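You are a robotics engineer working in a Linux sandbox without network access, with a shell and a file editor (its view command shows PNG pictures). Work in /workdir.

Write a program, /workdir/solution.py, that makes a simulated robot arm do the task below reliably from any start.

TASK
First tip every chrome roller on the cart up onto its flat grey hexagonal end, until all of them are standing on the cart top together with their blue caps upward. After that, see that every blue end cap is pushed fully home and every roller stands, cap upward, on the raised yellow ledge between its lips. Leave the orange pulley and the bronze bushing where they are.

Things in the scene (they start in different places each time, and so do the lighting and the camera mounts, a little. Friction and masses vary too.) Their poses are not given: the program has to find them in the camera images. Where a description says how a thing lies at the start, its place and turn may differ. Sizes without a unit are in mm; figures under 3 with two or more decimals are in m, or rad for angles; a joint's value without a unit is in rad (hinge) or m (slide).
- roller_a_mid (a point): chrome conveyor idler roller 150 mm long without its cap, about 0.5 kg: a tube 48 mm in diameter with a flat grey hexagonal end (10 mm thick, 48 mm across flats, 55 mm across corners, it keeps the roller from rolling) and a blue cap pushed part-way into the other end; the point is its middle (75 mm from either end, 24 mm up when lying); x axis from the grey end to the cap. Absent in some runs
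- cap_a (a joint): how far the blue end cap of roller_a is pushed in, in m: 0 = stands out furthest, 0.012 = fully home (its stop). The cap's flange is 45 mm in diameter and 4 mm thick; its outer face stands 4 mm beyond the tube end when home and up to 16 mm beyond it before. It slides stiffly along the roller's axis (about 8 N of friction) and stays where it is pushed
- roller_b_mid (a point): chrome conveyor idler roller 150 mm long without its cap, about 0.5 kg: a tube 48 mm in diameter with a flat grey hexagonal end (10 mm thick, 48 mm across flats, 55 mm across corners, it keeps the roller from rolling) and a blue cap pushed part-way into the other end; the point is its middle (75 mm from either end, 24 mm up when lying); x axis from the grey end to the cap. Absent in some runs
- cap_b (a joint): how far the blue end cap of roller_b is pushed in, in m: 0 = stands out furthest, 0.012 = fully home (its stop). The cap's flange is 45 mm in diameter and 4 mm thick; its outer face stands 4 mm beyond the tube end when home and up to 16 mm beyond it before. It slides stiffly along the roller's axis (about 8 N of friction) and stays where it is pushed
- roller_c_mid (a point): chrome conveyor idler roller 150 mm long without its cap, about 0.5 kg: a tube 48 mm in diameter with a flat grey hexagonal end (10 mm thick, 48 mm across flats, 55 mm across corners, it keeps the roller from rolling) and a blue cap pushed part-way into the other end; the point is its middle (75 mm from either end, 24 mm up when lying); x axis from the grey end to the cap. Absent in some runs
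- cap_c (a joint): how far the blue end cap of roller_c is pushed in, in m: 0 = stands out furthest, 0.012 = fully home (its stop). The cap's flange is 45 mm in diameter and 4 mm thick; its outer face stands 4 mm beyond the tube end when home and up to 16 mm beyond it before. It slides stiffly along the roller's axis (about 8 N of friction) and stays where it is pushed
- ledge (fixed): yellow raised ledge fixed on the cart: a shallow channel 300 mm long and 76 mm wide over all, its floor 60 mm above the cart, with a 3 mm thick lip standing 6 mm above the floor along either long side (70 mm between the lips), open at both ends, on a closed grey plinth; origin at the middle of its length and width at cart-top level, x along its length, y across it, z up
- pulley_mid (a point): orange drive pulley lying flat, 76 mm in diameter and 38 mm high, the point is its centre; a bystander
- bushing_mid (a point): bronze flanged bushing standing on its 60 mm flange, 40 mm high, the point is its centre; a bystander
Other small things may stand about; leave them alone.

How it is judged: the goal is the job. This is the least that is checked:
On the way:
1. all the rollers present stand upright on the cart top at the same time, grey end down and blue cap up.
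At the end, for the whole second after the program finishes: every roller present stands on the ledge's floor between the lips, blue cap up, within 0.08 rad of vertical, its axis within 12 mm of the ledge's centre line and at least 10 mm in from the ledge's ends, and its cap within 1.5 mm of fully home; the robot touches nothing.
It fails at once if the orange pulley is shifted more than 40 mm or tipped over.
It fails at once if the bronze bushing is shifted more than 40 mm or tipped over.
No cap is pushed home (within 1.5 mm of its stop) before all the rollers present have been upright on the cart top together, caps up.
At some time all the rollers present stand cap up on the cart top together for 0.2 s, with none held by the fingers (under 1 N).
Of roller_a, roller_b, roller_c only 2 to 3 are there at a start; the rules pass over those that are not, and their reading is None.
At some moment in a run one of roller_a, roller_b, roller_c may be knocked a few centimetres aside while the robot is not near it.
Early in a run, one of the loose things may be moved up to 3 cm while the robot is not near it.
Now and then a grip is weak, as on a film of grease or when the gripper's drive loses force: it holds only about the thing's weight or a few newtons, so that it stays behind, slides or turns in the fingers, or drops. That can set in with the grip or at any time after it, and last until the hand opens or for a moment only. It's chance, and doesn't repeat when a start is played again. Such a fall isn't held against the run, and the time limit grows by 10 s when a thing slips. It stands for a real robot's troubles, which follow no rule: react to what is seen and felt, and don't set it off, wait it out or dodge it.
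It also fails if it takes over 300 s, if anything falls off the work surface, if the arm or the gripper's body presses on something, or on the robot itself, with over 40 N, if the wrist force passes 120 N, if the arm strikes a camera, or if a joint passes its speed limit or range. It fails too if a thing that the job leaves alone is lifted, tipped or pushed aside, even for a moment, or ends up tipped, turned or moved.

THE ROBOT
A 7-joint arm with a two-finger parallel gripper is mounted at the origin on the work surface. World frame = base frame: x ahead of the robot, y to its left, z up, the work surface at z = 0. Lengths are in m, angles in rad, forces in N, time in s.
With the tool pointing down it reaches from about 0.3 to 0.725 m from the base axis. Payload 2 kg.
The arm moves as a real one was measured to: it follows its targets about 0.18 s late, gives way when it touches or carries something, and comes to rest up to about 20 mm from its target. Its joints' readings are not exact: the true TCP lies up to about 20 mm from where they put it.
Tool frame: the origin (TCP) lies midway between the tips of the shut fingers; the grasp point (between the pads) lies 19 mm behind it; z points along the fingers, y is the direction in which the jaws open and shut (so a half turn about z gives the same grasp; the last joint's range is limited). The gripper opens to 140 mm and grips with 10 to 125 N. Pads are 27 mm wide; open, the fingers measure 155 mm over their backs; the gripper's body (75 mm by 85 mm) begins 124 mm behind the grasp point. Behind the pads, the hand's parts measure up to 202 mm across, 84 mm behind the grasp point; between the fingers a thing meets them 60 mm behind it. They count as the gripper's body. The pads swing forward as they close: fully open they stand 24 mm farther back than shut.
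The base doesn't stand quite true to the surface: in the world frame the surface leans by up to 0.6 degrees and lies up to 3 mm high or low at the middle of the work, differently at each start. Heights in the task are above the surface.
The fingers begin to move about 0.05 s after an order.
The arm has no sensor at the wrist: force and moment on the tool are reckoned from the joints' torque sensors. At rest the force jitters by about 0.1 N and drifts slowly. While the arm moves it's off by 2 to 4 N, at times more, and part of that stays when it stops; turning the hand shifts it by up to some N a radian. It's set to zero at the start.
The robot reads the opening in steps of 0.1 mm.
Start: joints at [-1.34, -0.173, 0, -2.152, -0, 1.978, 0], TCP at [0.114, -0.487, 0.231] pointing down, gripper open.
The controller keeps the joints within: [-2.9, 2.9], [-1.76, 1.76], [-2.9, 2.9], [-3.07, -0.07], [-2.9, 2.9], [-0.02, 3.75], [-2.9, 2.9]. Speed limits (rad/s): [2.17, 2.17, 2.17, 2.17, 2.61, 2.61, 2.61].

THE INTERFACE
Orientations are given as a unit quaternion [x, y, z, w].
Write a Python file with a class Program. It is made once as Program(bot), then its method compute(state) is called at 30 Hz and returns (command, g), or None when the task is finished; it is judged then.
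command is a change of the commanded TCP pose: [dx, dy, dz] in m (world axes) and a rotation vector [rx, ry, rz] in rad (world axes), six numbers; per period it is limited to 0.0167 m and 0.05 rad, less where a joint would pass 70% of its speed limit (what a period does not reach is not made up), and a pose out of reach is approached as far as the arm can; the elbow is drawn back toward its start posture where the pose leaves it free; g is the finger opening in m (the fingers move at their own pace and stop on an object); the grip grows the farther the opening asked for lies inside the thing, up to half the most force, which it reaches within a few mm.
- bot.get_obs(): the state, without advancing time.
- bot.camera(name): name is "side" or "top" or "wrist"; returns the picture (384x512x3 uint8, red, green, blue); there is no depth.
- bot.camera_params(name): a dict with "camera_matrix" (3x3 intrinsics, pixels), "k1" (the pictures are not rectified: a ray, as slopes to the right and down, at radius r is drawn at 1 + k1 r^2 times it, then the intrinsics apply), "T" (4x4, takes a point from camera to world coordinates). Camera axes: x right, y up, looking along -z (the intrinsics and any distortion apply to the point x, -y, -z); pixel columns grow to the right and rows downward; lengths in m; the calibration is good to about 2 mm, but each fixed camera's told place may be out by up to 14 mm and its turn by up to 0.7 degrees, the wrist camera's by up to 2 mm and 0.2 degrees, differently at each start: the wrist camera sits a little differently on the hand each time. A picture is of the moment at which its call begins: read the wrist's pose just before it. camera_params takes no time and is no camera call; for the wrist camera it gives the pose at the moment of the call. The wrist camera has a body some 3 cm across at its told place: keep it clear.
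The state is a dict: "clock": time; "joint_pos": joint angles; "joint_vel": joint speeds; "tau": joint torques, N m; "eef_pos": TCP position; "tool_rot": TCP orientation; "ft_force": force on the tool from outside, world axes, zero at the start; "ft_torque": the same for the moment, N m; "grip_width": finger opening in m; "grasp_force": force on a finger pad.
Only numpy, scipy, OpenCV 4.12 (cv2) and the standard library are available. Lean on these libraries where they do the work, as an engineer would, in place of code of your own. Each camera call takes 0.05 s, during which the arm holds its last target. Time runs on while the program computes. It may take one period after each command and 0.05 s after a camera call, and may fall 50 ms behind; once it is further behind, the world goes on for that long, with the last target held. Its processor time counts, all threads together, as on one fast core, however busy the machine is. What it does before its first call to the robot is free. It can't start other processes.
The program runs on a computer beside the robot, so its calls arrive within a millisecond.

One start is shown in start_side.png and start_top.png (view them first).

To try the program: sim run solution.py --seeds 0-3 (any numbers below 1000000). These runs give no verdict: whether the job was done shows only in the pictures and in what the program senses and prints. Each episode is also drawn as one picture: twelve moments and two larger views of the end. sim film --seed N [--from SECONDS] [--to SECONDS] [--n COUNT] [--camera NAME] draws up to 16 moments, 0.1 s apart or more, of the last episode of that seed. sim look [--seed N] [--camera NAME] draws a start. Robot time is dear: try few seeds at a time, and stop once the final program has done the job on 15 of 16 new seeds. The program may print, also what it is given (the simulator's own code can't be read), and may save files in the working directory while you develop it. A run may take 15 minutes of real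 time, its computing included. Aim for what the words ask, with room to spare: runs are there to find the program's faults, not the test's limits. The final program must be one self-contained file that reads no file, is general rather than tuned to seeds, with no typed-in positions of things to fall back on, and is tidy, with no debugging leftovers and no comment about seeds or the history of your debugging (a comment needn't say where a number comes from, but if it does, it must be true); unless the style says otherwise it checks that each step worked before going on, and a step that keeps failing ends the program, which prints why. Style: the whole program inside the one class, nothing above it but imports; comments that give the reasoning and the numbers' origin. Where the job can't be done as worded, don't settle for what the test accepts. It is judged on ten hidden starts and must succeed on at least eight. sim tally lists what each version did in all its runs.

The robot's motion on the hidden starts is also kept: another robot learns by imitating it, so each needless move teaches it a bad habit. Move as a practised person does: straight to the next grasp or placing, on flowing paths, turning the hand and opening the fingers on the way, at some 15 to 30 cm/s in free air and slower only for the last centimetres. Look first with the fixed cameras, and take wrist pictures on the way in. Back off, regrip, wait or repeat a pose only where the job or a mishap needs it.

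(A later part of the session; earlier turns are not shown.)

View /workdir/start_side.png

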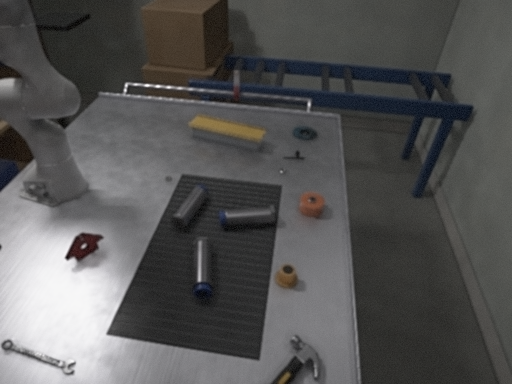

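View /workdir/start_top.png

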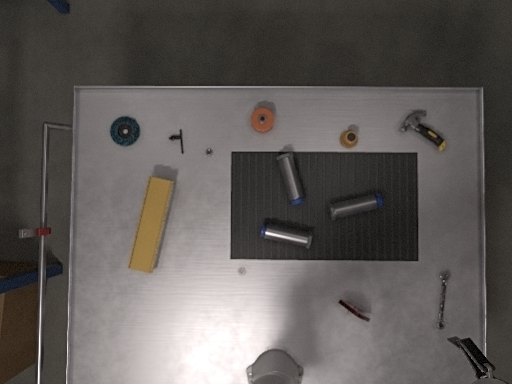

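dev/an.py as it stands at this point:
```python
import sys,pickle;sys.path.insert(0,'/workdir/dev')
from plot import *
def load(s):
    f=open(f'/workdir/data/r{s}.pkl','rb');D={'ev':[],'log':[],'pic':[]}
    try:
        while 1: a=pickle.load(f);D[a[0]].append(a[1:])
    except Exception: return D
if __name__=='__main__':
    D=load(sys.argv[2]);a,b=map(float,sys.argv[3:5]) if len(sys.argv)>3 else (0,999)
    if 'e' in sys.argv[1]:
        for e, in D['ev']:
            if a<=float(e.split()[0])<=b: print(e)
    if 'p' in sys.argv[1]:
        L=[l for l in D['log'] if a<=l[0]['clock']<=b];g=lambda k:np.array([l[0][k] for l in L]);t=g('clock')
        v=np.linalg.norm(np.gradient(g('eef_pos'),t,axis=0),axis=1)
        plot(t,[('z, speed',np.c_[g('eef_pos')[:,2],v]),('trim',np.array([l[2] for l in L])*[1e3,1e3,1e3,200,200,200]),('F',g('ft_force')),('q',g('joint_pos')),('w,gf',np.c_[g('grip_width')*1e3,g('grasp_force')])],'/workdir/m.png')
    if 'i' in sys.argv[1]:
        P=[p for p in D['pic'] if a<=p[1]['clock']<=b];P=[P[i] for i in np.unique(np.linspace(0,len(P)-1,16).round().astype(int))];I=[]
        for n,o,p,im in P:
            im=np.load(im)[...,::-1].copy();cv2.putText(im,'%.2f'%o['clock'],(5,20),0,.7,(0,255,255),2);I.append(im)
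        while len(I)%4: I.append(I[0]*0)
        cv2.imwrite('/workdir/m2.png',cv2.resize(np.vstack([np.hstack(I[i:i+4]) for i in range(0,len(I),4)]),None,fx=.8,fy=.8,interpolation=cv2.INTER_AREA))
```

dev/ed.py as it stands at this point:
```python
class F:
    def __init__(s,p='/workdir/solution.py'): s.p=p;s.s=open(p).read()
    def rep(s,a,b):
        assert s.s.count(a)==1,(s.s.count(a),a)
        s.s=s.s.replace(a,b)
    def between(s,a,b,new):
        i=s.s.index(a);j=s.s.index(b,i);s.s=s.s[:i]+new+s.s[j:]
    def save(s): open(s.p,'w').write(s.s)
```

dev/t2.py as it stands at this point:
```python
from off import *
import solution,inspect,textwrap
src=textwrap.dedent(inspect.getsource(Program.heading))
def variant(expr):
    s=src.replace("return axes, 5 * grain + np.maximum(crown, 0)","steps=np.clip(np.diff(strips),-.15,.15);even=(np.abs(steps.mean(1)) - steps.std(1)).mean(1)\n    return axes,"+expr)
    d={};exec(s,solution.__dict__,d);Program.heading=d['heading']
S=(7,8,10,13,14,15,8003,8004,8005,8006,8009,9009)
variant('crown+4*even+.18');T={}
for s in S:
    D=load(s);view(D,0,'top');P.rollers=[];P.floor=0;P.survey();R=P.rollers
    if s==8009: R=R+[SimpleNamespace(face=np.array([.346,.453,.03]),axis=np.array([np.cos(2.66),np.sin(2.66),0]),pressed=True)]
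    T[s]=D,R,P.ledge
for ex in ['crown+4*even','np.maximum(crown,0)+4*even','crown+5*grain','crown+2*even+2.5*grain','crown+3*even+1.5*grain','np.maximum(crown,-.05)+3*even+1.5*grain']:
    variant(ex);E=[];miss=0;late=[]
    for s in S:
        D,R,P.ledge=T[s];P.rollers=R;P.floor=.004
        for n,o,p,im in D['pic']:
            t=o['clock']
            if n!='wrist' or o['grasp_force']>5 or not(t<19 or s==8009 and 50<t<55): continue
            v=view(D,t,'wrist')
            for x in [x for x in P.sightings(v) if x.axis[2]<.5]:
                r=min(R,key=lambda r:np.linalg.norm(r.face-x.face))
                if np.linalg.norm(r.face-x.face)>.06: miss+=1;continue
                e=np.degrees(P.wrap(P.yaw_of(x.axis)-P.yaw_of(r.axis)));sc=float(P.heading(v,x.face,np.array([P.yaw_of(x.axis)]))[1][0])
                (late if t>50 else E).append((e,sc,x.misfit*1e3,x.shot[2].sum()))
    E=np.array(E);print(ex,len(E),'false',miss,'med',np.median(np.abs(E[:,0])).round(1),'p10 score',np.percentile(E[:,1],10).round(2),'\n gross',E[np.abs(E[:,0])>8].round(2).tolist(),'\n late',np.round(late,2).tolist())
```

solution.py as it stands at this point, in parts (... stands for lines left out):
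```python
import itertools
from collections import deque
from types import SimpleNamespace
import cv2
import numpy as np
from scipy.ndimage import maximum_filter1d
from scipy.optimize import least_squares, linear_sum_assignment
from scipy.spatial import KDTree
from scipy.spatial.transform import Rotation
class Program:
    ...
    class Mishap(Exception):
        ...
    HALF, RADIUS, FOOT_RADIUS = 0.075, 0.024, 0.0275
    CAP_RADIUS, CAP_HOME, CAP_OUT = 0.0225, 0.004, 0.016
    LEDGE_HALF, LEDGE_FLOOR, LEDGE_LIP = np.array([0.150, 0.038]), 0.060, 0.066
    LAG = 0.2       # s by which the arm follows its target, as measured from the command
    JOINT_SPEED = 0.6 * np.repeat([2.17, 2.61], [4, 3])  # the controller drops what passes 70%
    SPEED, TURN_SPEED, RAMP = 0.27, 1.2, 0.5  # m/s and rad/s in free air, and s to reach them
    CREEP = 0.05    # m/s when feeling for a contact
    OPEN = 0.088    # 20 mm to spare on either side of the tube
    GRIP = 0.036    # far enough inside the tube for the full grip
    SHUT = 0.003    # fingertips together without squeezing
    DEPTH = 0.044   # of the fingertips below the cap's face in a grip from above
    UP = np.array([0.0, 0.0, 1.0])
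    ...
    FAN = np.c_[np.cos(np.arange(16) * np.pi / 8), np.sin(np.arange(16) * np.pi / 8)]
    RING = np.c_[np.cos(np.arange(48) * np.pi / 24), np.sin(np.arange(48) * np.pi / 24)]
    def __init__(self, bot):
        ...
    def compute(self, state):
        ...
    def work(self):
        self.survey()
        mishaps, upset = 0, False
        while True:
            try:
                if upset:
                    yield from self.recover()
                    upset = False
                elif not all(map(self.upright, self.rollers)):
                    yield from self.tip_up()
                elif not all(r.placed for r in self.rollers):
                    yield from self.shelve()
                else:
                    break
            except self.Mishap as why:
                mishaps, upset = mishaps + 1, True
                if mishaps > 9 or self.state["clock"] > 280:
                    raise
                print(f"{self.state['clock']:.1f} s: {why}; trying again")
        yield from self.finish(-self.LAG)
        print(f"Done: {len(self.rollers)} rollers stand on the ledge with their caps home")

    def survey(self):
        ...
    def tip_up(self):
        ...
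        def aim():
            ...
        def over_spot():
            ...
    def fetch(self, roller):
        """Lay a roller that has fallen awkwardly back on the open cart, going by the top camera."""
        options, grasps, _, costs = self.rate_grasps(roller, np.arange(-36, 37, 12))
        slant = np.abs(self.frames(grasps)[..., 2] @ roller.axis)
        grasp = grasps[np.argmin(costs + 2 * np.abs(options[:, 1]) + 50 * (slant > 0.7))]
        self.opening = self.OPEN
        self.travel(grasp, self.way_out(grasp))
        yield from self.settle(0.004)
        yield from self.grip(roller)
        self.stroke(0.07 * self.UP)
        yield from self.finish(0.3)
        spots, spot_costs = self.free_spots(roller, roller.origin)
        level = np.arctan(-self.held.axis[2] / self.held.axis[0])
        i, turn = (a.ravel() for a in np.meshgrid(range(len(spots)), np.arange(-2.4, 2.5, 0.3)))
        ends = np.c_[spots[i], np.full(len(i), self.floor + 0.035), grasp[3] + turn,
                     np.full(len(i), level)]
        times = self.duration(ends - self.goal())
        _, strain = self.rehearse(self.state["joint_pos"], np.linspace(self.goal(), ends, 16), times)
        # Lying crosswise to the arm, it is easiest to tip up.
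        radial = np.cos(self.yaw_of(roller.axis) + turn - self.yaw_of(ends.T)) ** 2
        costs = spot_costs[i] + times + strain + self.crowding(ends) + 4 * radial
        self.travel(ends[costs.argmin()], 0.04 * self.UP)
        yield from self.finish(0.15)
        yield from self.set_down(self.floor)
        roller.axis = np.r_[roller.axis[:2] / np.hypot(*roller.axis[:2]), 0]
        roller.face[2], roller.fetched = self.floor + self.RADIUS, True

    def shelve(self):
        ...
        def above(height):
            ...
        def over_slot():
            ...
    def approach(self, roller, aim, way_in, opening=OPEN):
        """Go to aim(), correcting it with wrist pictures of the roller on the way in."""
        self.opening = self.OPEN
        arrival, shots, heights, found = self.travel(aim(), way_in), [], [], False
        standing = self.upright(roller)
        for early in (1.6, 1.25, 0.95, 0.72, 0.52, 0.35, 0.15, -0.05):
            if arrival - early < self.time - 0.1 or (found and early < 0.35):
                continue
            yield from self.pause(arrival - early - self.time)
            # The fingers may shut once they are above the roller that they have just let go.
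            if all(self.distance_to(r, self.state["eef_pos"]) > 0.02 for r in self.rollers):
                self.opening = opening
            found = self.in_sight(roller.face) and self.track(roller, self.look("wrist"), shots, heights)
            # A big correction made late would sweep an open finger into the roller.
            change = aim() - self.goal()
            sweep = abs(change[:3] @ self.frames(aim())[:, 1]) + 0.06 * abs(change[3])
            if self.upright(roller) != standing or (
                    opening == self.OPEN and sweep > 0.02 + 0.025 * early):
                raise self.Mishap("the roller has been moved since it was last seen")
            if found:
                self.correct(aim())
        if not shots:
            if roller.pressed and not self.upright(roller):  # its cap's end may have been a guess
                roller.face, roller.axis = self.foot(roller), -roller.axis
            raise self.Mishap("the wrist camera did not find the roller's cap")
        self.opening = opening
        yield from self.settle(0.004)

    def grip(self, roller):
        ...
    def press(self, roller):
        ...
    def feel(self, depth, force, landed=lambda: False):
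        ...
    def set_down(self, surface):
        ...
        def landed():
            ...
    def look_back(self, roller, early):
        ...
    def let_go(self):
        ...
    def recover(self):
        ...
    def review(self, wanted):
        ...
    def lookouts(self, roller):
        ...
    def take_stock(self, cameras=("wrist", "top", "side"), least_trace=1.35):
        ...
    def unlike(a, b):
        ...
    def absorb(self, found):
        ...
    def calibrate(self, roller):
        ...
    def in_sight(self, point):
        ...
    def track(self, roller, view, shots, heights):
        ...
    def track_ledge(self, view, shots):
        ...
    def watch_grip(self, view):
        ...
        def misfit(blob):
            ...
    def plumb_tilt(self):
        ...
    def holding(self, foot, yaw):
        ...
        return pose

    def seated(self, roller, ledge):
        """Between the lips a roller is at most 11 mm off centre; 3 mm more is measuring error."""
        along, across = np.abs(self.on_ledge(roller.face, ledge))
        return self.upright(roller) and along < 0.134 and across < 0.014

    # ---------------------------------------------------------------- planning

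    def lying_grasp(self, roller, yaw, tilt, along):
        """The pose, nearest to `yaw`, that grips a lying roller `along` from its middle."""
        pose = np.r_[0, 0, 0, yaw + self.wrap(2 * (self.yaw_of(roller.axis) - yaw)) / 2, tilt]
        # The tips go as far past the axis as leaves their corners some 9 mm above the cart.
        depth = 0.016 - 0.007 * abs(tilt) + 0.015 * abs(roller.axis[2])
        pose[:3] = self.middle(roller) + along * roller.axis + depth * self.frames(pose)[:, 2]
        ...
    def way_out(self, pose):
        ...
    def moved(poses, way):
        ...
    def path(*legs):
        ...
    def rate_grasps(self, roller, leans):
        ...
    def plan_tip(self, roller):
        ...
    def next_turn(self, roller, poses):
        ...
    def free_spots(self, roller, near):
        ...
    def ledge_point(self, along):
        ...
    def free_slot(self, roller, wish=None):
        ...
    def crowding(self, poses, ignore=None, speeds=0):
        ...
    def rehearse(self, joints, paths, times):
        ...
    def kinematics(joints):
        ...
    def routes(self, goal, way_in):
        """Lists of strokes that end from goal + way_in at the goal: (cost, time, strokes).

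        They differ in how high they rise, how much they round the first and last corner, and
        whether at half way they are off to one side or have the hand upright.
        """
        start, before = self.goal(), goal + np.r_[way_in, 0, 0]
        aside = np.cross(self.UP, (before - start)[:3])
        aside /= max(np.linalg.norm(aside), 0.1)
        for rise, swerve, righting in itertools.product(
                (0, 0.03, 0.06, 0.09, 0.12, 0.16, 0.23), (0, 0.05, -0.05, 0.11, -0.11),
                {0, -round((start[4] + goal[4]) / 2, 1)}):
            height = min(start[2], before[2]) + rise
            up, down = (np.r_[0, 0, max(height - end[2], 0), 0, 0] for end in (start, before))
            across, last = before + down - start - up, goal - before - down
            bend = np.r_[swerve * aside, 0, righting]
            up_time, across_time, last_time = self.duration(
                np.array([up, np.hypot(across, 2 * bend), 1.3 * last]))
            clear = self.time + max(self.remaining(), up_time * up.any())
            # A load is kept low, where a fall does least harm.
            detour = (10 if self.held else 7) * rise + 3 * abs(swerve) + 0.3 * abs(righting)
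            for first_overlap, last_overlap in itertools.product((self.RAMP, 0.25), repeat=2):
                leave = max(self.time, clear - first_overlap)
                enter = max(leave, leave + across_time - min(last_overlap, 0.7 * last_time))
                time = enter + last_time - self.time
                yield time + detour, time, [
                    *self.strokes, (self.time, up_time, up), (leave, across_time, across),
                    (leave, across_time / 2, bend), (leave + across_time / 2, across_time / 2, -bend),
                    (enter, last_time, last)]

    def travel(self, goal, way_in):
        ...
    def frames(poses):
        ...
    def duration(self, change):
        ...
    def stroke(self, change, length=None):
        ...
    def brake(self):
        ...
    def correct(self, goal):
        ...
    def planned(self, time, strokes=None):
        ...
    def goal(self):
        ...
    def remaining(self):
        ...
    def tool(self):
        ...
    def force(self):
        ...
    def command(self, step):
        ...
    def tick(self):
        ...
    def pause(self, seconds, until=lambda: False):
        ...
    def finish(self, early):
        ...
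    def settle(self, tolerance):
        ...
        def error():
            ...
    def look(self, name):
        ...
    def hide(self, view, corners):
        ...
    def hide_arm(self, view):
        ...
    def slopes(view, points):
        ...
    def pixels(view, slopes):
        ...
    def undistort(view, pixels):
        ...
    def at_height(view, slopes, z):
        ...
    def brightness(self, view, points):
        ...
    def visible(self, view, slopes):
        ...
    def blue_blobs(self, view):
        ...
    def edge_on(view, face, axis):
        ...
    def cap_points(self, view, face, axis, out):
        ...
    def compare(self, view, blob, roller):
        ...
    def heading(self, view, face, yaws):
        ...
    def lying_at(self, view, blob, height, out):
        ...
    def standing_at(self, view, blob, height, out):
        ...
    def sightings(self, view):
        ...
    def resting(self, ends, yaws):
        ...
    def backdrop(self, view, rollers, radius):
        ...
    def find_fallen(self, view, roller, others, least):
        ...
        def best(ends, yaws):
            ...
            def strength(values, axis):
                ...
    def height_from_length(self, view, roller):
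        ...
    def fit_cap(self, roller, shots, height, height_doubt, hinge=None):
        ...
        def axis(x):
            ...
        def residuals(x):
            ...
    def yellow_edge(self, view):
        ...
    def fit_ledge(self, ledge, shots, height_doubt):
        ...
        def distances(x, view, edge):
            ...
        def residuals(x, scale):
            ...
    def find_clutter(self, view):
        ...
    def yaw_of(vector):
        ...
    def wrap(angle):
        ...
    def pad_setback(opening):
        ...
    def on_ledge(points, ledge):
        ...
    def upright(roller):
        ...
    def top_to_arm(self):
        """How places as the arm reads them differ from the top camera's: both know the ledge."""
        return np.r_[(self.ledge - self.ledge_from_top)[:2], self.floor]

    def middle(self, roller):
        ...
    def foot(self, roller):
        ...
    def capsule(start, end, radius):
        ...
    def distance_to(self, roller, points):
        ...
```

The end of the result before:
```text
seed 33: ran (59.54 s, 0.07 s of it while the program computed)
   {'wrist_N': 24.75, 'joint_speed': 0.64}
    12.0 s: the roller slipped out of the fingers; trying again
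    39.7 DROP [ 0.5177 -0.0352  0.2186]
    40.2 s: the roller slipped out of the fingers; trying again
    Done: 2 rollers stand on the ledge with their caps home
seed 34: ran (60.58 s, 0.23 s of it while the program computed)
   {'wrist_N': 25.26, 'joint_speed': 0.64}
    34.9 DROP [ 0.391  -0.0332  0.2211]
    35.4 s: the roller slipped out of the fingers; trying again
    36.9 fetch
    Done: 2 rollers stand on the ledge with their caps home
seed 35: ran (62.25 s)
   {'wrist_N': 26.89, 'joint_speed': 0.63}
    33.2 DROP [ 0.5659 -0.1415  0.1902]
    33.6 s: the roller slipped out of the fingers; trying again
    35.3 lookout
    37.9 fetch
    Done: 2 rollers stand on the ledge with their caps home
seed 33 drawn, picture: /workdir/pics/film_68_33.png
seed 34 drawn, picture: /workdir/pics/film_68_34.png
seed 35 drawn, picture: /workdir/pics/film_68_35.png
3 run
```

```bash
cd /workdir/dev && for s in 34 35; do python3 an.py e $s 33 56 | grep -v -e held -e ledge -e track| cut -c1-150; done; python3 an.py i 35 33 45
```

View /workdir/pics/film_68_34.png

```text
33.48 travel [ 0.3136  0.2309  0.1926  0.0633 -0.0023] T 2.6 zmax 0.222 crowd 0.0 strain 0.7 cpu 0.020
34.58 seated top [-0.0129  0.002 ] 0.2138
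34.67 stock unseen 0 [ 0.4298 -0.0884  0.2639  0.9999] [0.3954 0.2381 0.2181 1.    ]
35.40 RECOVER
36.65 seated top [-0.0128  0.0021] 0.2138
36.82 stock unseen 0 [0.189  0.1583 0.0281 0.    ] [0.3937 0.2274 0.2181 1.    ]
36.82 plan 38.34495725493407 [-0.4014 -0.2094 -0.02  ] [ 0.3817  0.0674 -1.0996]
36.85 FETCH
36.85 travel [ 0.2738  0.1223  0.0188 -0.4014  0.6283] T 1.8 zmax 0.319 crowd 1.3 strain 0.4 cpu 0.092
39.11 grip err [-0.0015 -0.0029  0.0024] F [-0.5841  0.6445 -0.7087]
39.41 gripped 0.04416 63 F [0.0683 0.8054 3.274 ]
39.84 travel [ 0.5416 -0.1911  0.0391 -1.9014  0.6319] T 2.2 zmax 0.088 crowd 0.0 strain 0.4 cpu 0.020
41.91 feel err [-0.0215  0.0067  0.0263] q [-0.46  0.38 -0.2  -1.97  0.69  1.97  0.79]
42.74 felt [ 0.5357 -0.1863  0.0212] F [-4.2145  2.8015  3.9267] foot [ 0.5157 -0.2446  0.0277] [ 0.0795 -0.4768] [0.3268 0.9451 0.0076]
43.14 plan 5.984448959311321 [-1.9037 -0.7679  0.    ] [ 0.5402 -0.1737 -1.5546]
43.17 travel [ 0.5378 -0.1807  0.0205 -1.9037 -0.7679] T 2.2 zmax 0.105 crowd 0.0 strain 1.0 cpu 0.017
45.77 grip err [0.0033 0.0002 0.0028] F [-0.5757 -0.0853 -0.2413]
46.08 gripped 0.044573999999999996 64 F [-0.6602 -0.6291 -0.7069]
46.38 travel [ 0.5401 -0.1665  0.0964 -1.5546  0.7949] T 1.9 zmax 0.107 crowd 0.0 strain 1.0 cpu 0.020
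48.29 feel err [-0.0113 -0.0077 -0.0006] q [-0.58  0.51 -0.07 -1.68  0.57  1.7   0.71]
49.39 felt [ 0.5393 -0.1662  0.0637] F [ 0.7423  1.8718 -0.8322] foot [ 0.5404 -0.1687 -0.0066] [ 0.1089 -0.4027] [-0.0005 -0.0237  0.9997]
49.96 seated top [-0.0128  0.002 ] 0.2138
50.04 stock unseen 0 [ 0.539  -0.1821  0.1616  1.    ] [0.3936 0.2273 0.2216 1.    ]
50.04 travel [ 0.539  -0.1821  0.1176  0.0625  0.    ] T 2.6 zmax 0.207 crowd 0.0 strain 0.8 cpu 0.019
53.11 grip err [-0.0013  0.0036 -0.0004] F [ 1.9809  1.3238 -0.9925]
53.41 gripped 0.045815999999999996 63 F [ 2.6105  0.4214 -5.7345]
54.06 travel [ 0.3117  0.2203  0.2022  0.0625 -0.0041] T 2.4 zmax 0.231 crowd 0.1 strain 0.6 cpu 0.016
54.96 seated top [-0.0128  0.0021] 0.2138
55.04 stock unseen 0 [ 0.4705 -0.088   0.2704  0.9999] [0.3936 0.2275 0.2216 1.    ]
33.52 seated top [-0.011   0.0007] 0.2136
33.60 RECOVER
34.85 seated top [-0.0111  0.0006] 0.2136
35.02 stock unseen 1 [0.4913 0.2255 0.2207 1.    ] [ 0.5576 -0.1001  0.2688  0.9994]
35.10 seated top [-0.0111  0.0006] 0.2136
35.27 stock unseen 1 [0.4912 0.2256 0.2207 1.    ] [ 0.5576 -0.1001  0.2688  0.9994]
35.27 travel [ 0.2367 -0.4404  0.3    -1.0777  0.    ] T 2.3 zmax 0.308 crowd 0.0 strain 0.3 cpu 0.018
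37.65 seated top [-0.0112  0.0003] 0.2136
37.82 stock unseen 0 [0.4913 0.2253 0.2207 1.    ] [ 0.7275 -0.2413  0.0307  0.    ]
37.82 plan 22.607111765454558 [-0.576   0.2094  0.    ] [ 0.5413 -0.2583 -1.9722]
37.85 FETCH
37.85 travel [ 0.6613 -0.1983  0.0147 -0.576   0.    ] T 3.0 zmax 0.300 crowd 0.0 strain 0.4 cpu 0.022
40.88 grip err [ 0.0015 -0.0022  0.0038] F [ 1.217   0.2332 -1.1653]
41.18 gripped 0.044988 64 F [ 0.647   0.8158 -2.8543]
41.62 travel [ 0.5747 -0.1256  0.0417 -1.776   0.0036] T 1.7 zmax 0.085 crowd 2.3 strain 0.5 cpu 0.020
43.22 feel err [ 0.004  -0.0057  0.0275] q [-0.16  0.29 -0.06 -2.   -0.    2.26  1.51]
44.22 felt [ 0.5718 -0.1271  0.0126] F [-2.1215  0.7303  5.1942] foot [ 0.5887 -0.0491  0.0291] [ 0.0278 -0.2884] [-0.2108 -0.9775  0.0095]
44.62 plan 7.999233438741958 [ 1.3584 -0.6283  0.    ] [ 0.5429 -0.1224  1.0094]
44.65 travel [ 0.5744 -0.1157  0.0213  1.3584 -0.6283] T 3.8 zmax 0.116 crowd 0.0 strain 1.9 cpu 0.052
48.88 grip err [-0.0008 -0.0012  0.0057] F [ 0.1434  2.2514 -0.8306]
49.18 gripped 0.04416 64 F [-0.1969  1.0605 -0.3496]
49.48 travel [ 0.5385 -0.1294  0.0945  1.0094  0.9267] T 1.9 zmax 0.104 crowd 0.0 strain 1.0 cpu 0.022
51.43 feel err [-0.0049  0.0098  0.0002] q [ 0.1   0.59  0.06 -1.61 -0.63  1.59 -0.67]
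52.27 felt [ 0.5454 -0.1283  0.0762] F [ 1.6082  4.735  -1.3295] foot [ 0.5452 -0.1266  0.0029] [-0.0307 -0.3553] [0.0001 0.0151 0.9999]
52.83 seated top [-0.0109  0.0064] 0.2136
52.92 stock unseen 0 [0.4902 0.2312 0.2199 1.    ] [ 0.5377 -0.128   0.1569  1.    ]
52.92 travel [ 0.5377 -0.128   0.1129  0.521   0.    ] T 1.9 zmax 0.198 crowd 0.0 strain 0.6 cpu 0.018
55.25 grip err [-0.0049  0.0003 -0.0001] F [-1.517   1.254   0.1231]
55.55 gripped 0.045815999999999996 63 F [0.6851 1.082  1.091 ]
```

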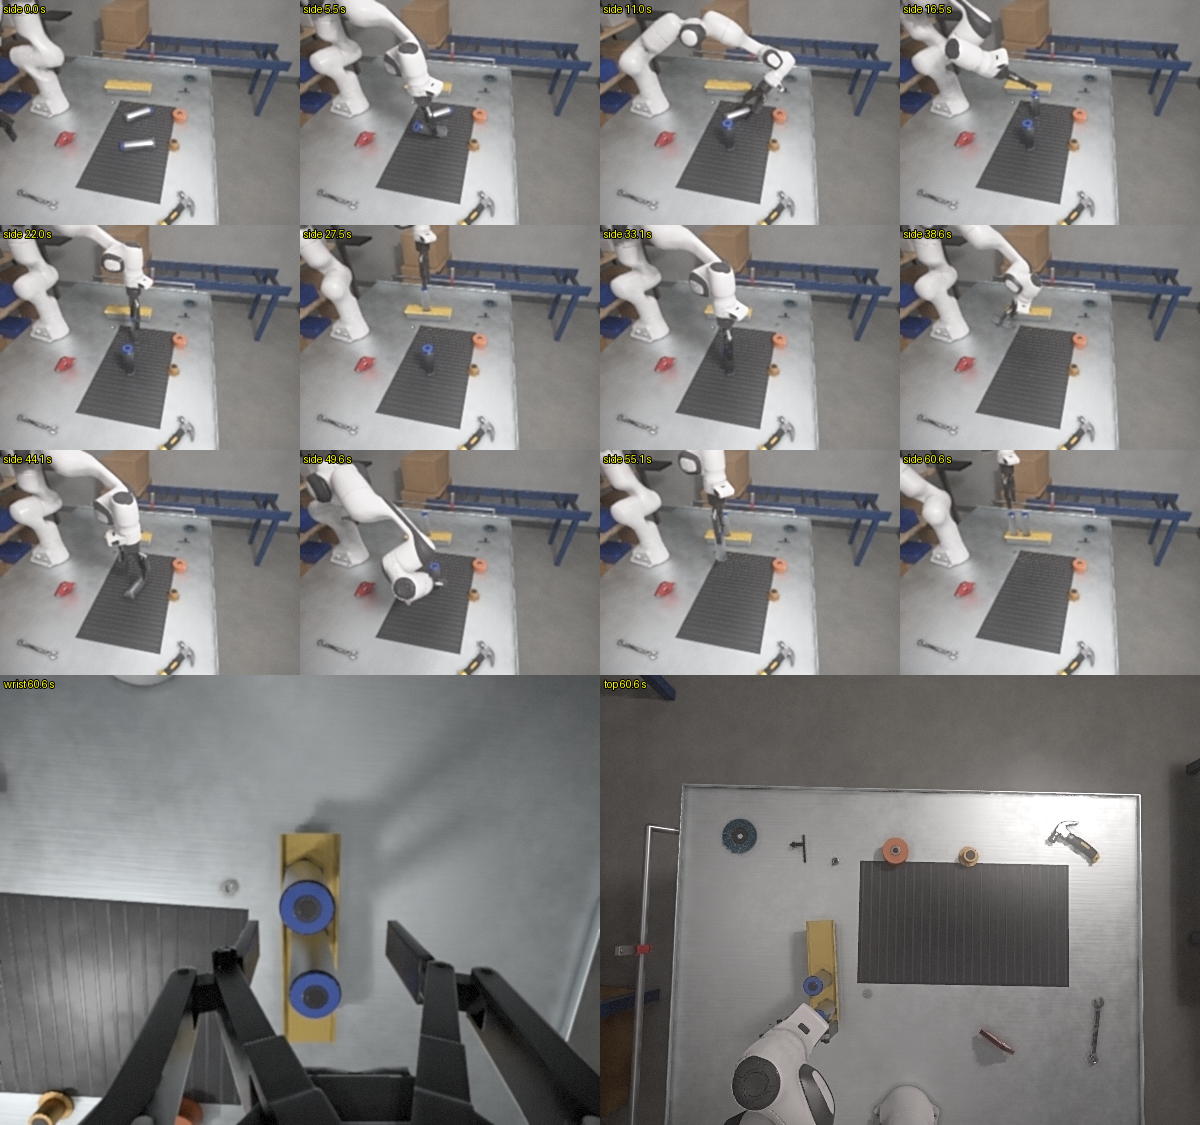

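```bash
cd /workdir/dev && python3 - <<'E'
from ed import F
f=F()
f.between("        slant = np.abs(self.frames(grasps)","        self.opening = self.OPEN\n        self.travel(grasp","""        # With the camera on the cap's side, the hand needs no half turn to tip it up afterwards.
        ahead, _, slant = (roller.axis @ self.frames(grasps)).T
        costs += 2 * np.abs(options[:, 1]) + 2.5 * (ahead > 0) + 50 * (np.abs(slant) > 0.7)
        grasp = grasps[costs.argmin()]
""")
f.save()
E
cd ..; awk 'length>100{print FNR": "$0}' solution.py; python3 -m pyflakes solution.py 2>&1 | head; grep -n -i -e seed -e dbg -e debug solution.py; for m in $(grep -oP '^    def \K\w+' solution.py); do [ $(grep -c "\.$m\b" solution.py) = 0 ] && echo unused $m; done; sed -n 100,480p solution.py
```

```text
191:         _, strain = self.rehearse(self.state["joint_pos"], np.linspace(self.goal(), ends, 16), times)
288:             found = self.in_sight(roller.face) and self.track(roller, self.look("wrist"), shots, heights)
359:             # A tilted hand is so soft that the force grows slowly; the foot's stopping tells sooner.
367:             roller.face, roller.axis = self.foot(roller) + (2 * self.HALF + roller.out) * self.UP, self.UP
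422:         """Poses to search from: out of the top camera's way, above the last place, and the start."""
430:         unseen = {i for i, r in enumerate(self.rollers) if not (self.held and r is self.held.roller)}
507:         """Add a wrist picture to those of a roller and refine its place; False if it is not seen."""
619:         """Grasps leaning so many degrees to the cap: (yaw, tilt, along), poses, joints, costs in s."""
636:         """The cheapest way to stand a roller up: cost, grasp (yaw, tilt, along), end (x, y, yaw)."""
644:         i, j, turn = (a.ravel() for a in np.meshgrid(np.argsort(costs)[:6], range(len(spots)), turns))
691:         """Where along the ledge to put a roller: far end first, as the camera looks from the near."""
697:             wish = np.clip(np.interp(0.71, reach, slots), 0.073 * after - 0.115, 0.08 * after - 0.095)
815:                     (leave, across_time / 2, bend), (leave + across_time / 2, across_time / 2, -bend),
865:         self.origin, self.strokes = here - 2 * (ahead - here), [(self.time - 0.2, 0.4, 4 * (ahead - here))]
893:         """The change of target that follows the plan, plus a trim for the arm's friction and sag."""
1206:             self.hide(view, self.capsule(roller.face, self.foot(roller), radius) - self.top_to_arm())
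unused __init__
unused compute
                if mishaps > 9 or self.state["clock"] > 280:
                    raise
                print(f"{self.state['clock']:.1f} s: {why}; trying again")
        yield from self.finish(-self.LAG)
        print(f"Done: {len(self.rollers)} rollers stand on the ledge with their caps home")

    def survey(self):
        """Find the ledge, the rollers and the bystanders with the top camera."""
        for _ in range(3):
            view = self.look("top")
            edge = self.yellow_edge(view)
            if edge is None:
                continue
            points = self.at_height(view, edge, self.LEDGE_FLOOR)[:, :2].astype(np.float32)
            centre, (width, height), angle = cv2.minAreaRect(points)
            yaw = np.arctan(np.tan(np.radians(angle + 90 * (height > width))))  # away from the base
            self.ledge, fitting = self.fit_ledge(np.r_[centre, 0, yaw], [(view, edge)], 0.001)
            self.ledge_from_top = self.ledge
            found = [r for r in self.sightings(view) if np.hypot(*self.middle(r)[:2]) < 0.74]
            self.rollers = [
                SimpleNamespace(face=r.face, axis=r.axis, out=r.out, pressed=False, placed=False,
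                                origin=self.middle(r), turn=0.0, fetched=False, seen=True)
                for r in found]
            if fitting > 0.6 and 2 <= len(found) <= 3:
                self.decoys = [blob for blob in self.blue_blobs(view)
                               if not any(np.array_equal(blob, r.shot[1]) for r in found)]
                self.clutter = KDTree(self.find_clutter(view))
                self.hide_arm(view)
                self.bare_cart = self.backdrop(view, self.rollers, 0.05)
                return
        raise self.Mishap("the top camera does not show the ledge and two or three rollers")

    def tip_up(self):
        """Stand one lying roller on the cart."""
        plans = []
        for roller in self.rollers:
            if not self.upright(roller):
                plans.append((*self.plan_tip(roller), roller))
                yield from self.tick()
        cost, (yaw, tilt, along), stand, roller = min(plans, key=lambda plan: plan[0])
        self.current = roller
        # A cap that is already home shows only to a camera on its side.
        strayed = np.linalg.norm(self.middle(roller) - roller.origin) > 0.1
        awkward = cost > (22 if strayed else 45) or (roller.pressed and tilt > 0)
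        if self.middle(roller)[2] > self.floor + 0.06 or abs(roller.axis[2]) > 0.2 or (
                awkward and not roller.fetched):
            return (yield from self.fetch(roller))
        roller.fetched = False

        def aim():
            return self.lying_grasp(roller, yaw, tilt, along)

        def over_spot():
            return self.holding(np.r_[stand[:2], self.floor + 0.022], stand[2])

        # Along the fingers and a little to the camera's side, the cap shows between the knuckles.
        yield from self.approach(roller, aim, self.frames(aim()) @ [0, 0.012, -0.12])
        self.calibrate(roller)
        yield from self.grip(roller)
        self.stroke(0.085 * self.UP)
        yield from self.finish(0.5)
        arrival = self.travel(over_spot(), 0.005 * self.UP)
        for moment in np.arange(arrival - 0.3, self.time, -0.55)[::-1]:
            yield from self.pause(moment - self.time)
            if tilt < 0:  # the camera is on the cap's side
                self.watch_grip(self.look("wrist"))
                self.correct(over_spot())
        yield from self.finish(0.15)
        yield from self.set_down(self.floor)
        yield from self.look_back(roller, 0.5)
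        yield from self.take_stock()

    def fetch(self, roller):
        """Lay a roller that has fallen awkwardly back on the open cart, going by the top camera."""
        options, grasps, _, costs = self.rate_grasps(roller, np.arange(-36, 37, 12))
        # With the camera on the cap's side, the hand needs no half turn to tip it up afterwards.
        ahead, _, slant = (roller.axis @ self.frames(grasps)).T
        costs += 2 * np.abs(options[:, 1]) + 2.5 * (ahead > 0) + 50 * (np.abs(slant) > 0.7)
        grasp = grasps[costs.argmin()]
        self.opening = self.OPEN
        self.travel(grasp, self.way_out(grasp))
        yield from self.settle(0.004)
        yield from self.grip(roller)
        self.stroke(0.07 * self.UP)
        yield from self.finish(0.3)
        spots, spot_costs = self.free_spots(roller, roller.origin)
        level = np.arctan(-self.held.axis[2] / self.held.axis[0])
        i, turn = (a.ravel() for a in np.meshgrid(range(len(spots)), np.arange(-2.4, 2.5, 0.3)))
        ends = np.c_[spots[i], np.full(len(i), self.floor + 0.035), grasp[3] + turn,
                     np.full(len(i), level)]
        times = self.duration(ends - self.goal())
        _, strain = self.rehearse(self.state["joint_pos"], np.linspace(self.goal(), ends, 16), times)
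        # Lying crosswise to the arm, it is easiest to tip up.
        radial = np.cos(self.yaw_of(roller.axis) + turn - self.yaw_of(ends.T)) ** 2
        costs = spot_costs[i] + times + strain + self.crowding(ends) + 4 * radial
        self.travel(ends[costs.argmin()], 0.04 * self.UP)
        yield from self.finish(0.15)
        yield from self.set_down(self.floor)
        roller.axis = np.r_[roller.axis[:2] / np.hypot(*roller.axis[:2]), 0]
        roller.face[2], roller.fetched = self.floor + self.RADIUS, True

    def shelve(self):
        """Press one standing roller's cap home and carry the roller to the ledge."""
        # Taking the nearest to the ledge first leaves the way free for the others.
        roller = min((r for r in self.rollers if not r.placed),
                     key=lambda r: np.linalg.norm(self.on_ledge(r.face, self.ledge) * [0.3, 1]))
        self.current = roller
        # Jaws across the ledge centre the roller between the lips and miss its neighbours there.
        # Gripped across the hexagon's flats, it has 11 mm to spare on either side instead of 7.5.
        turns = np.radians(np.arange(-90, 91, 6))
        poses = np.array([[*(roller.face - self.DEPTH * self.UP), self.ledge[3] + turn, 0]
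                          for turn in turns])
        widths = self.FOOT_RADIUS * np.cos(self.wrap(6 * (poses[:, 3] - roller.turn)) / 6)
        yaw = poses[np.argmin(self.crowding(poses) + np.abs(turns) + 300 * widths), 3]

        def above(height):
            return np.r_[roller.face + height * self.UP, yaw, 0]

        def over_slot():
            # Clear of the lips, whether the ledge's seen height or the cart's felt one is right.
            hover = 0.019 + max(self.floor - self.ledge[2], 0)
            return self.holding(self.ledge_point(slot) + hover * self.UP, self.ledge[3])

        if roller.pressed:
            yield from self.approach(roller, lambda: above(-self.DEPTH), 0.1 * self.UP)
        else:
            # Coming in a little beyond the cap keeps the fingertips from hiding it.
            way_in = self.frames(above(0)) @ [0.02, 0, -0.045]
            yield from self.approach(roller, lambda: above(0.015), way_in, self.SHUT)
            if not any(r.pressed for r in self.rollers):
                if not all(r.seen for r in self.rollers):
                    yield from self.take_stock()
                if not all(r.seen and self.upright(r) for r in self.rollers):
                    raise self.Mishap("the rollers have not all been seen standing together")
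            yield from self.press(roller)
            self.stroke(above(-self.DEPTH) - self.goal())
            yield from self.settle(0.004)
        yield from self.grip(roller)
        self.watch_grip(self.look("wrist"))
        self.stroke(max(self.ledge[2] + 0.1 - self.foot(roller)[2], 0.03) * self.UP)
        # A roller that stays behind must be noticed before a sideways move drags it over.
        yield from self.finish(0.3)
        self.watch_grip(self.look("wrist"))
        slot = self.free_slot(roller)
        arrival, shots = self.travel(over_slot(), 0.03 * self.UP), []
        for early in (2.7, 2.1, 1.55, 1.2, 0.85, 0.55, 0.25):
            if arrival - early < self.time - 0.1:
                continue
            yield from self.pause(arrival - early - self.time)
            if early == 1.55:  # a last look at the ledge before the arm hides it from above
                yield from self.take_stock(("top", "side"))
                if abs(self.free_slot(roller, slot) - slot) > 0.012:
                    slot = self.free_slot(roller, slot)
                    self.brake()
                    arrival = self.travel(over_slot(), 0.03 * self.UP)
                continue
            view = self.look("wrist")
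            self.watch_grip(view)
            if early < 1.55:
                self.track_ledge(view, shots)
            self.correct(over_slot())
        if not shots:
            raise self.Mishap("the wrist camera did not find the ledge")
        yield from self.settle(0.004)
        yield from self.set_down(max(self.ledge[2], self.floor) + self.LEDGE_FLOOR)
        left_at = roller.face.copy()
        for early in (0.5, 0.15, -0.3):  # only one that is still rocking needs a second look
            yield from self.look_back(roller, early)
            sway = abs((roller.face - left_at) @ self.tool()[:, 1])
            if sway < 0.008:
                break
        roller.placed = self.seated(roller, self.ledge) and sway < 0.01  # on a lip it leans 19 mm
        if not roller.placed:
            raise self.Mishap("the roller is not seated between the lips")
        yield from self.review(self.rollers if all(r.placed for r in self.rollers) else [roller])

    def approach(self, roller, aim, way_in, opening=OPEN):
        """Go to aim(), correcting it with wrist pictures of the roller on the way in."""
        self.opening = self.OPEN
        arrival, shots, heights, found = self.travel(aim(), way_in), [], [], False
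        standing = self.upright(roller)
        for early in (1.6, 1.25, 0.95, 0.72, 0.52, 0.35, 0.15, -0.05):
            if arrival - early < self.time - 0.1 or (found and early < 0.35):
                continue
            yield from self.pause(arrival - early - self.time)
            # The fingers may shut once they are above the roller that they have just let go.
            if all(self.distance_to(r, self.state["eef_pos"]) > 0.02 for r in self.rollers):
                self.opening = opening
            found = self.in_sight(roller.face) and self.track(roller, self.look("wrist"), shots, heights)
            # A big correction made late would sweep an open finger into the roller.
            change = aim() - self.goal()
            sweep = abs(change[:3] @ self.frames(aim())[:, 1]) + 0.06 * abs(change[3])
            if self.upright(roller) != standing or (
                    opening == self.OPEN and sweep > 0.02 + 0.025 * early):
                raise self.Mishap("the roller has been moved since it was last seen")
            if found:
                self.correct(aim())
        if not shots:
            if roller.pressed and not self.upright(roller):  # its cap's end may have been a guess
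                roller.face, roller.axis = self.foot(roller), -roller.axis
            raise self.Mishap("the wrist camera did not find the roller's cap")
        self.opening = opening
        yield from self.settle(0.004)

    def grip(self, roller):
        self.opening, self.trimming = self.GRIP, np.zeros(6)
        yield from self.pause(1.0, lambda: self.state["grip_width"] < (
            0.055 if self.state["grasp_force"] > 25 else 0.04))
        yield from self.pause(0.06)
        self.trimming = np.ones(6)
        if not 0.043 < self.state["grip_width"] < 0.055:  # the pads give some 3 mm
            raise self.Mishap("the fingers did not close on the tube")
        # From here on the roller is known in the tool frame, centred by the jaws.
        turn = roller.turn - self.goal()[3] if self.upright(roller) else 0  # it lies on a flat
        face = (roller.face - self.state["eef_pos"]) @ self.tool() * [1, 0, 1]
        axis = roller.axis @ self.tool() * [1, 0, 1]
        axis /= np.linalg.norm(axis)
        pivot = face - (face - [0, 0, -0.019]) @ axis * axis  # on its axis, next to the grasp point
        self.held = SimpleNamespace(roller=roller, face=face, axis=axis, out=roller.out, turn=turn,
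                                    pivot=pivot, watched=False)

    def press(self, roller):
        """Push the cap down until it stands still under well over its 8 N of friction."""
        yield from self.feel(0.08, 19)
        for _ in range(6):
            height = self.state["eef_pos"][2]
            yield from self.pause(0.16)
            if height - self.state["eef_pos"][2] < 0.0005 and self.force()[2] > 18:
                break
            self.origin[2] -= 0.004
        else:
            raise self.Mishap("the cap did not come to its stop")
        height = self.state["eef_pos"][2]
        if abs(height - (roller.face[2] - roller.out + self.CAP_HOME)) > 0.018:
            raise self.Mishap("the fingertips did not stop at the height of a seated cap")
        roller.face[2], roller.out, roller.pressed = height, self.CAP_HOME, True
        self.floor = self.foot(roller)[2]
        self.stroke((height + 0.009 - self.trim[2] - self.goal()[2]) * self.UP, 0.35)
        yield from self.pause(0.6, lambda: self.force()[2] < 4)
        self.opening = self.OPEN
        yield from self.pause(0.8, lambda: self.state["grip_width"] > 0.04)
        self.trimming = np.ones(6)

    def feel(self, depth, force, landed=lambda: False):
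        """Go down until the upward force has grown by `force`, or by 3 N if landed() agrees."""
        before, start = np.median(self.forces, axis=0)[2], self.time
        while (push := self.force()[2] - before) < (3 if landed() else force):
            if (self.time - start) * self.CREEP > depth:
                raise self.Mishap("the hand met nothing on the way down")
            self.trimming = np.array([1, 1, 0, 1, 1, 1]) * (push < 3)  # giving way is no error
            then = self.time
            yield from self.tick()
            self.origin[2] -= self.CREEP * (self.time - then)

    def set_down(self, surface):
        """Lower the held roller until it is carried from below, and let go."""
        heights = deque(maxlen=5)

        def landed():
            # A tilted hand is so soft that the force grows slowly; the foot's stopping tells sooner.
            heights.append(self.foot(self.held.roller)[2])
            return len(heights) == 5 and np.ptp(heights) < 0.001 and heights[-1] < surface + 0.009

        yield from self.feel(0.1, 7.5, landed)  # its weight is about 5 N
        roller = self.held.roller
        roller.turn = self.held.turn + self.goal()[3]
        if self.upright(roller):
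            roller.face, roller.axis = self.foot(roller) + (2 * self.HALF + roller.out) * self.UP, self.UP
        yield from self.let_go()

    def look_back(self, roller, early):
        """On the way out, see where the roller has come to stand."""
        height = roller.face[2]  # felt, so better than seen
        yield from self.finish(early)
        if self.track(roller, self.look("wrist"), [], []) and self.upright(roller):
            roller.face[2] = height

    def let_go(self):
        """Open the fingers and start drawing them clear."""
        self.held, self.opening, self.trimming = None, self.OPEN, np.zeros(6)
        for roller in self.rollers:
            roller.seen = False
        # Without the load's allowance, and freed from the contact, the hand would sink.
        self.stroke(np.clip(self.state["eef_pos"][2] - self.goal()[2], 0, 0.03) * self.UP, 0.2)
        yield from self.pause(0.6, lambda: self.state["grip_width"] > 0.062)
        self.stroke(0.7 * self.way_out(self.goal()), 0.8)
        yield from self.pause(0.25)
        self.trimming = np.ones(6)

    def recover(self):
        """Stop, free the hand and find the rollers again."""
        self.origin, self.strokes = self.planned(self.time - self.LAG), []
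        self.trimming = np.zeros(6)
        if self.held and self.foot(self.held.roller)[2] > self.floor + 0.01:
            self.stroke([0, 0, 0, 0, (self.plumb_tilt() - self.goal()[4])
                         * self.upright(self.held.roller)])
            yield from self.finish(0)
            if np.linalg.norm(self.force()) < 12:
                yield from self.feel(0.3, 7.5)
        yield from self.let_go()
        self.trimming = np.zeros(6)
        yield from self.finish(-self.LAG)
        self.trimming = np.ones(6)
        first_press = all(self.upright(r) and not r.pressed for r in self.rollers)
        yield from self.review(self.rollers if first_press else [self.current])

    # ---------------------------------------------------------------- keeping track

    def review(self, wanted):
        """Take stock until the wanted rollers have been seen since the hand last let go."""
        for attempt in range(5):
            # With the arm well out of the way, a fainter trace of a roller will do.
            yield from self.take_stock(least_trace=1.35 - 0.06 * attempt)
            lost = [r for r in wanted if not r.seen]
            if not lost:
                return
            if 0 < attempt < 4:  # drawing clear is often enough
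                self.travel(self.lookouts(lost[0])[attempt - 1], np.zeros(3))
            yield from self.finish(0)
        raise self.Mishap("a roller cannot be found")

    def lookouts(self, roller):
        """Poses to search from: out of the top camera's way, above the last place, and the start."""
        bearing = self.yaw_of(roller.face)
        aside = bearing + (0.9 if bearing < -0.3 else -0.9)
        return [*(np.r_[0.5 * np.cos(b), 0.5 * np.sin(b), 0.3, b, 0] for b in (aside, bearing)),
                self.home]

    def take_stock(self, cameras=("wrist", "top", "side"), least_trace=1.35):
        """Bring the rollers up to date with what the cameras show."""
        unseen = {i for i, r in enumerate(self.rollers) if not (self.held and r is self.held.roller)}
        views, strays = {}, []
        for name in cameras:
            if name == "side" and not unseen:
                break
            views[name] = self.look(name)
            found = self.sightings(views[name])
            pairs = self.absorb(found)
            unseen -= set(pairs)
            if name != "side":
                strays += [s for s in found if not any(s is p for p in pairs.values())]
            yield from self.tick()
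        top = views["top"]
        self.hide_arm(top)
        gone = {i for i in unseen if self.visible(top, self.slopes(top, self.rollers[i].face))}
        # A roller gone from a place in plain view, or just handled, may show up somewhere else.
        for stray in strays:
            loose = [i for i in unseen if i in gone or self.rollers[i] is self.current]
            if loose and all(self.unlike(r, stray) > 0.06
                             for i, r in enumerate(self.rollers) if i not in loose):
                index = min(loose, key=lambda i: self.unlike(self.rollers[i], stray))
                roller = self.rollers[index]
                roller.face, roller.axis = stray.face, stray.axis
                roller.placed, roller.seen = False, True
                unseen.remove(index)
        # Or it may lie with its cap hidden.
        for index in sorted(gone & unseen):
            others = [r for i, r in enumerate(self.rollers) if i not in gone & unseen]
            if self.find_fallen(top, self.rollers[index], others, least_trace):
                unseen.remove(index)
        if not unseen:  # learn how the cart looks where it has been covered so far
            np.copyto(self.bare_cart, self.backdrop(top, self.rollers, 0.05),
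                      where=np.isnan(self.bare_cart))

    @staticmethod
    def unlike(a, b):
        return np.linalg.norm(a.face - b.face) + 0.05 * np.linalg.norm(a.axis - b.axis)

    def absorb(self, found):
        """Pair sightings with the rollers, by index, and take over the moves that they show."""
        cost = np.reshape([self.unlike(r, s) for r in self.rollers for s in found],
                          (len(self.rollers), -1))
        limit = 0.1  # a camera's error plus a knock
        pairs = {i: found[j] for i, j in zip(*linear_sum_assignment(np.minimum(cost, limit)))
                 if cost[i, j] < limit}
        for index, seen in pairs.items():
            roller, view = self.rollers[index], seen.shot[0]
            roller.seen = True
            ray = view.eye - seen.face
            # What the camera's own error can explain; the side camera only tells that one stands.
            doubt = {"wrist": 0.02 * np.hypot(*ray[:2]) / ray[2], "top": 0.04, "side": np.inf}
```

```bash
cd /workdir/dev && python3 - <<'E'
from ed import F
f=F()
f.rep("""                if not all(r.seen for r in self.rollers):
                    yield from self.take_stock()""","""                if not all(r.seen for r in self.rollers):
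                    yield from self.take_stock(("top", "side"))""")
f.rep("""        while True:
            try:
                if upset:""","""        for _ in range(28):  # undisturbed, the job takes two steps for each roller
            try:
                if upset:""")
f.rep("""; trying again")
        yield from""","""; trying again")
        else:
            raise self.Mishap("the rollers do not stay where they are put")
        yield from""")
f.rep("""        yield from self.grip(roller)
        self.watch_grip(self.look("wrist"))
        self.stroke(max(""","""        yield from self.grip(roller)
        yield from self.carry(roller)
        yield from self.review(self.rollers if all(r.placed for r in self.rollers) else [roller])

    def carry(self, roller):
        \"\"\"Take the held roller to a free place on the ledge and stand it between the lips.\"\"\"
        self.watch_grip(self.look("wrist"))
        self.stroke(max(""")
f.rep("""between the lips")
        yield from self.review(self.rollers if all(r.placed for r in self.rollers) else [roller])
""","""between the lips")
""")
f.rep("""        # A cap that is already home shows only to a camera on its side.
        strayed = np.linalg.norm(self.middle(roller) - roller.origin) > 0.1
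""","""        strayed = np.linalg.norm(self.middle(roller) - roller.origin) > 0.1
        # A cap that is already home shows only to a camera on its side.
""")
f.rep("""        _, strain = self.rehearse(self.state["joint_pos"], np.linspace(self.goal(), ends, 16), times)
""","""        paths = self.path((self.goal(), ends, 15))
        _, strain = self.rehearse(self.state["joint_pos"], paths, times)
""")
f.rep("""found = self.in_sight(roller.face) and self.track(roller, self.look("wrist"), shots, heights)""","""found = (self.in_sight(roller.face)
                     and self.track(roller, self.look("wrist"), shots, heights))""")
f.rep("# A tilted hand is so soft that the force grows slowly; the foot's stopping tells sooner.","# A tilted hand is soft, so the force grows slowly; the foot's stopping tells sooner.")
f.rep("""            roller.face, roller.axis = self.foot(roller) + (2 * self.HALF + roller.out) * self.UP, self.UP
""","""            roller.face = self.foot(roller) + (2 * self.HALF + roller.out) * self.UP
            roller.axis = self.UP
""")
f.rep("out of the top camera's way, above the last place, and the start.","out of the top camera's way, above the last place, the start.")
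f.rep("""        unseen = {i for i, r in enumerate(self.rollers) if not (self.held and r is self.held.roller)}
""","""        in_hand = self.held and self.held.roller
        unseen = {i for i, r in enumerate(self.rollers) if r is not in_hand}
""")
f.rep("and refine its place; False if it is not seen.","and refine its place; False if not seen.")
f.rep("Grasps leaning so many degrees to the cap: (yaw, tilt, along), poses, joints, costs in s.","Grasps leaning `leans` degrees to the cap: (yaw, tilt, along), poses, joints, costs.")
f.rep("The cheapest way to stand a roller up: cost,","The best way to stand a roller up: cost,")
f.rep("""        i, j, turn = (a.ravel() for a in np.meshgrid(np.argsort(costs)[:6], range(len(spots)), turns))
""","""        shortlist = np.argsort(costs)[:6]
        i, j, turn = (a.ravel() for a in np.meshgrid(shortlist, range(len(spots)), turns))
""")
f.rep("Where along the ledge to put a roller: far end first, as the camera looks from the near.","Where along the ledge to put a roller: far end first, so the wrist camera sees past.")
f.rep("""            wish = np.clip(np.interp(0.71, reach, slots), 0.073 * after - 0.115, 0.08 * after - 0.095)
""","""            farthest = np.interp(0.71, reach, slots)
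            wish = np.clip(farthest, 0.073 * after - 0.115, 0.08 * after - 0.095)
""")
f.rep("""                    (leave, across_time / 2, bend), (leave + across_time / 2, across_time / 2, -bend),
                    (enter, last_time, last)]""","""                    (leave, half, bend), (leave + half, half, -bend), (enter, last_time, last)]""")
f.rep("                time = enter + last_time - self.time\n","                time, half = enter + last_time - self.time, across_time / 2\n")
f.rep("""        self.origin, self.strokes = here - 2 * (ahead - here), [(self.time - 0.2, 0.4, 4 * (ahead - here))]
""","""        self.origin = here - 2 * (ahead - here)
        self.strokes = [(self.time - 0.2, 0.4, 4 * (ahead - here))]
""")
f.rep("plus a trim for the arm's friction and sag.","plus a trim for friction and sag.")
f.rep("""            self.hide(view, self.capsule(roller.face, self.foot(roller), radius) - self.top_to_arm())
""","""            body = self.capsule(roller.face, self.foot(roller), radius)
            self.hide(view, body - self.top_to_arm())
""")
f.rep("-- planning\n","-- planning (costs count as s)\n")
f.rep("How places as the arm reads them differ from the top camera's: both know the ledge.","How places as the arm reads them differ from the top camera's, going by the ledge.")
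f.rep("""            found = [r for r in self.sightings(view) if""","""            # Anything beyond the arm's reach is background.
            found = [r for r in self.sightings(view) if""")
f.save()
E
cd ..; awk 'length>100{print FNR": "$0}' solution.py; python3 -c "import solution"; md5sum solution.py; sim run solution.py --seeds 100-103
```

```text
2f168ffedc4858b7ce538069e7336266  solution.py
seed 100: stopped at 37.00 s: the program stopped with an error, or used up its computing time (37.0 s)
  peaks (forces smoothed over 0.04 s; joint_speed as a share of its limit): {'wrist_N': 22.58, 'joint_speed': 0.62}
  printed:
    Traceback (most recent call last):
      File "/workdir/solution.py", line 74, in compute
        next(self.job)
        ~~~~^^^^^^^^^^
      File "/workdir/solution.py", line 95, in work
        yield from self.shelve()
      File "/workdir/solution.py", line 242, in shelve
        yield from self.carry(roller)
      File "/workdir/solution.py", line 253, in carry
        arrival, shots = self.travel(over_slot(), 0.03 * self.UP), []
                                     ^^^^^^^^^
    NameError: name 'over_slot' is not defined
    4.4 s: the roller slipped out of the fingers; trying again
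    8.5 s: the roller slipped out of the fingers; trying again
seed 101: stopped at 22.00 s: the program stopped with an error, or used up its computing time (22.0 s)
  peaks (forces smoothed over 0.04 s; joint_speed as a share of its limit): {'wrist_N': 26.01, 'joint_speed': 0.63}
  printed:
    Traceback (most recent call last):
      File "/workdir/solution.py", line 74, in compute
        next(self.job)
        ~~~~^^^^^^^^^^
      File "/workdir/solution.py", line 95, in work
        yield from self.shelve()
      File "/workdir/solution.py", line 242, in shelve
        yield from self.carry(roller)
      File "/workdir/solution.py", line 253, in carry
        arrival, shots = self.travel(over_slot(), 0.03 * self.UP), []
                                     ^^^^^^^^^
    NameError: name 'over_slot' is not defined
seed 102: stopped at 45.53 s: the program stopped with an error, or used up its computing time (45.53 s, 0.07 s of it while the program computed)
  peaks (forces smoothed over 0.04 s; joint_speed as a share of its limit): {'wrist_N': 27.02, 'joint_speed': 0.61}
  printed:
    Traceback (most recent call last):
      File "/workdir/solution.py", line 74, in compute
        next(self.job)
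        ~~~~^^^^^^^^^^
      File "/workdir/solution.py", line 95, in work
        yield from self.shelve()
      File "/workdir/solution.py", line 242, in shelve
        yield from self.carry(roller)
      File "/workdir/solution.py", line 253, in carry
        arrival, shots = self.travel(over_slot(), 0.03 * self.UP), []
                                     ^^^^^^^^^
    NameError: name 'over_slot' is not defined
    3.5 s: the hand ran into something; trying again
    7.6 s: the hand ran into something; trying again
    10.6 s: the hand ran into something; trying again
    13.3 s: the hand ran into something; trying again
    16.1 s: the hand ran into something; trying again
    20.4 s: the hand ran into something; trying again
seed 103: stopped at 21.44 s: the program stopped with an error, or used up its computing time (21.44 s, 0.06 s of it while the program computed)
  peaks (forces smoothed over 0.04 s; joint_speed as a share of its limit): {'wrist_N': 19.15, 'joint_speed': 0.61}
  printed:
    Traceback (most recent call last):
      File "/workdir/solution.py", line 74, in compute
        next(self.job)
        ~~~~^^^^^^^^^^
      File "/workdir/solution.py", line 95, in work
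        yield from self.shelve()
      File "/workdir/solution.py", line 242, in shelve
        yield from self.carry(roller)
      File "/workdir/solution.py", line 253, in carry
        arrival, shots = self.travel(over_slot(), 0.03 * self.UP), []
                                     ^^^^^^^^^
    NameError: name 'over_slot' is not defined
seed 100 drawn, picture: /workdir/pics/film_72_100.png
seed 101 drawn, picture: /workdir/pics/film_72_101.png
seed 102 drawn, picture: /workdir/pics/film_72_102.png
seed 103 drawn, picture: /workdir/pics/film_72_103.png
4 run
```

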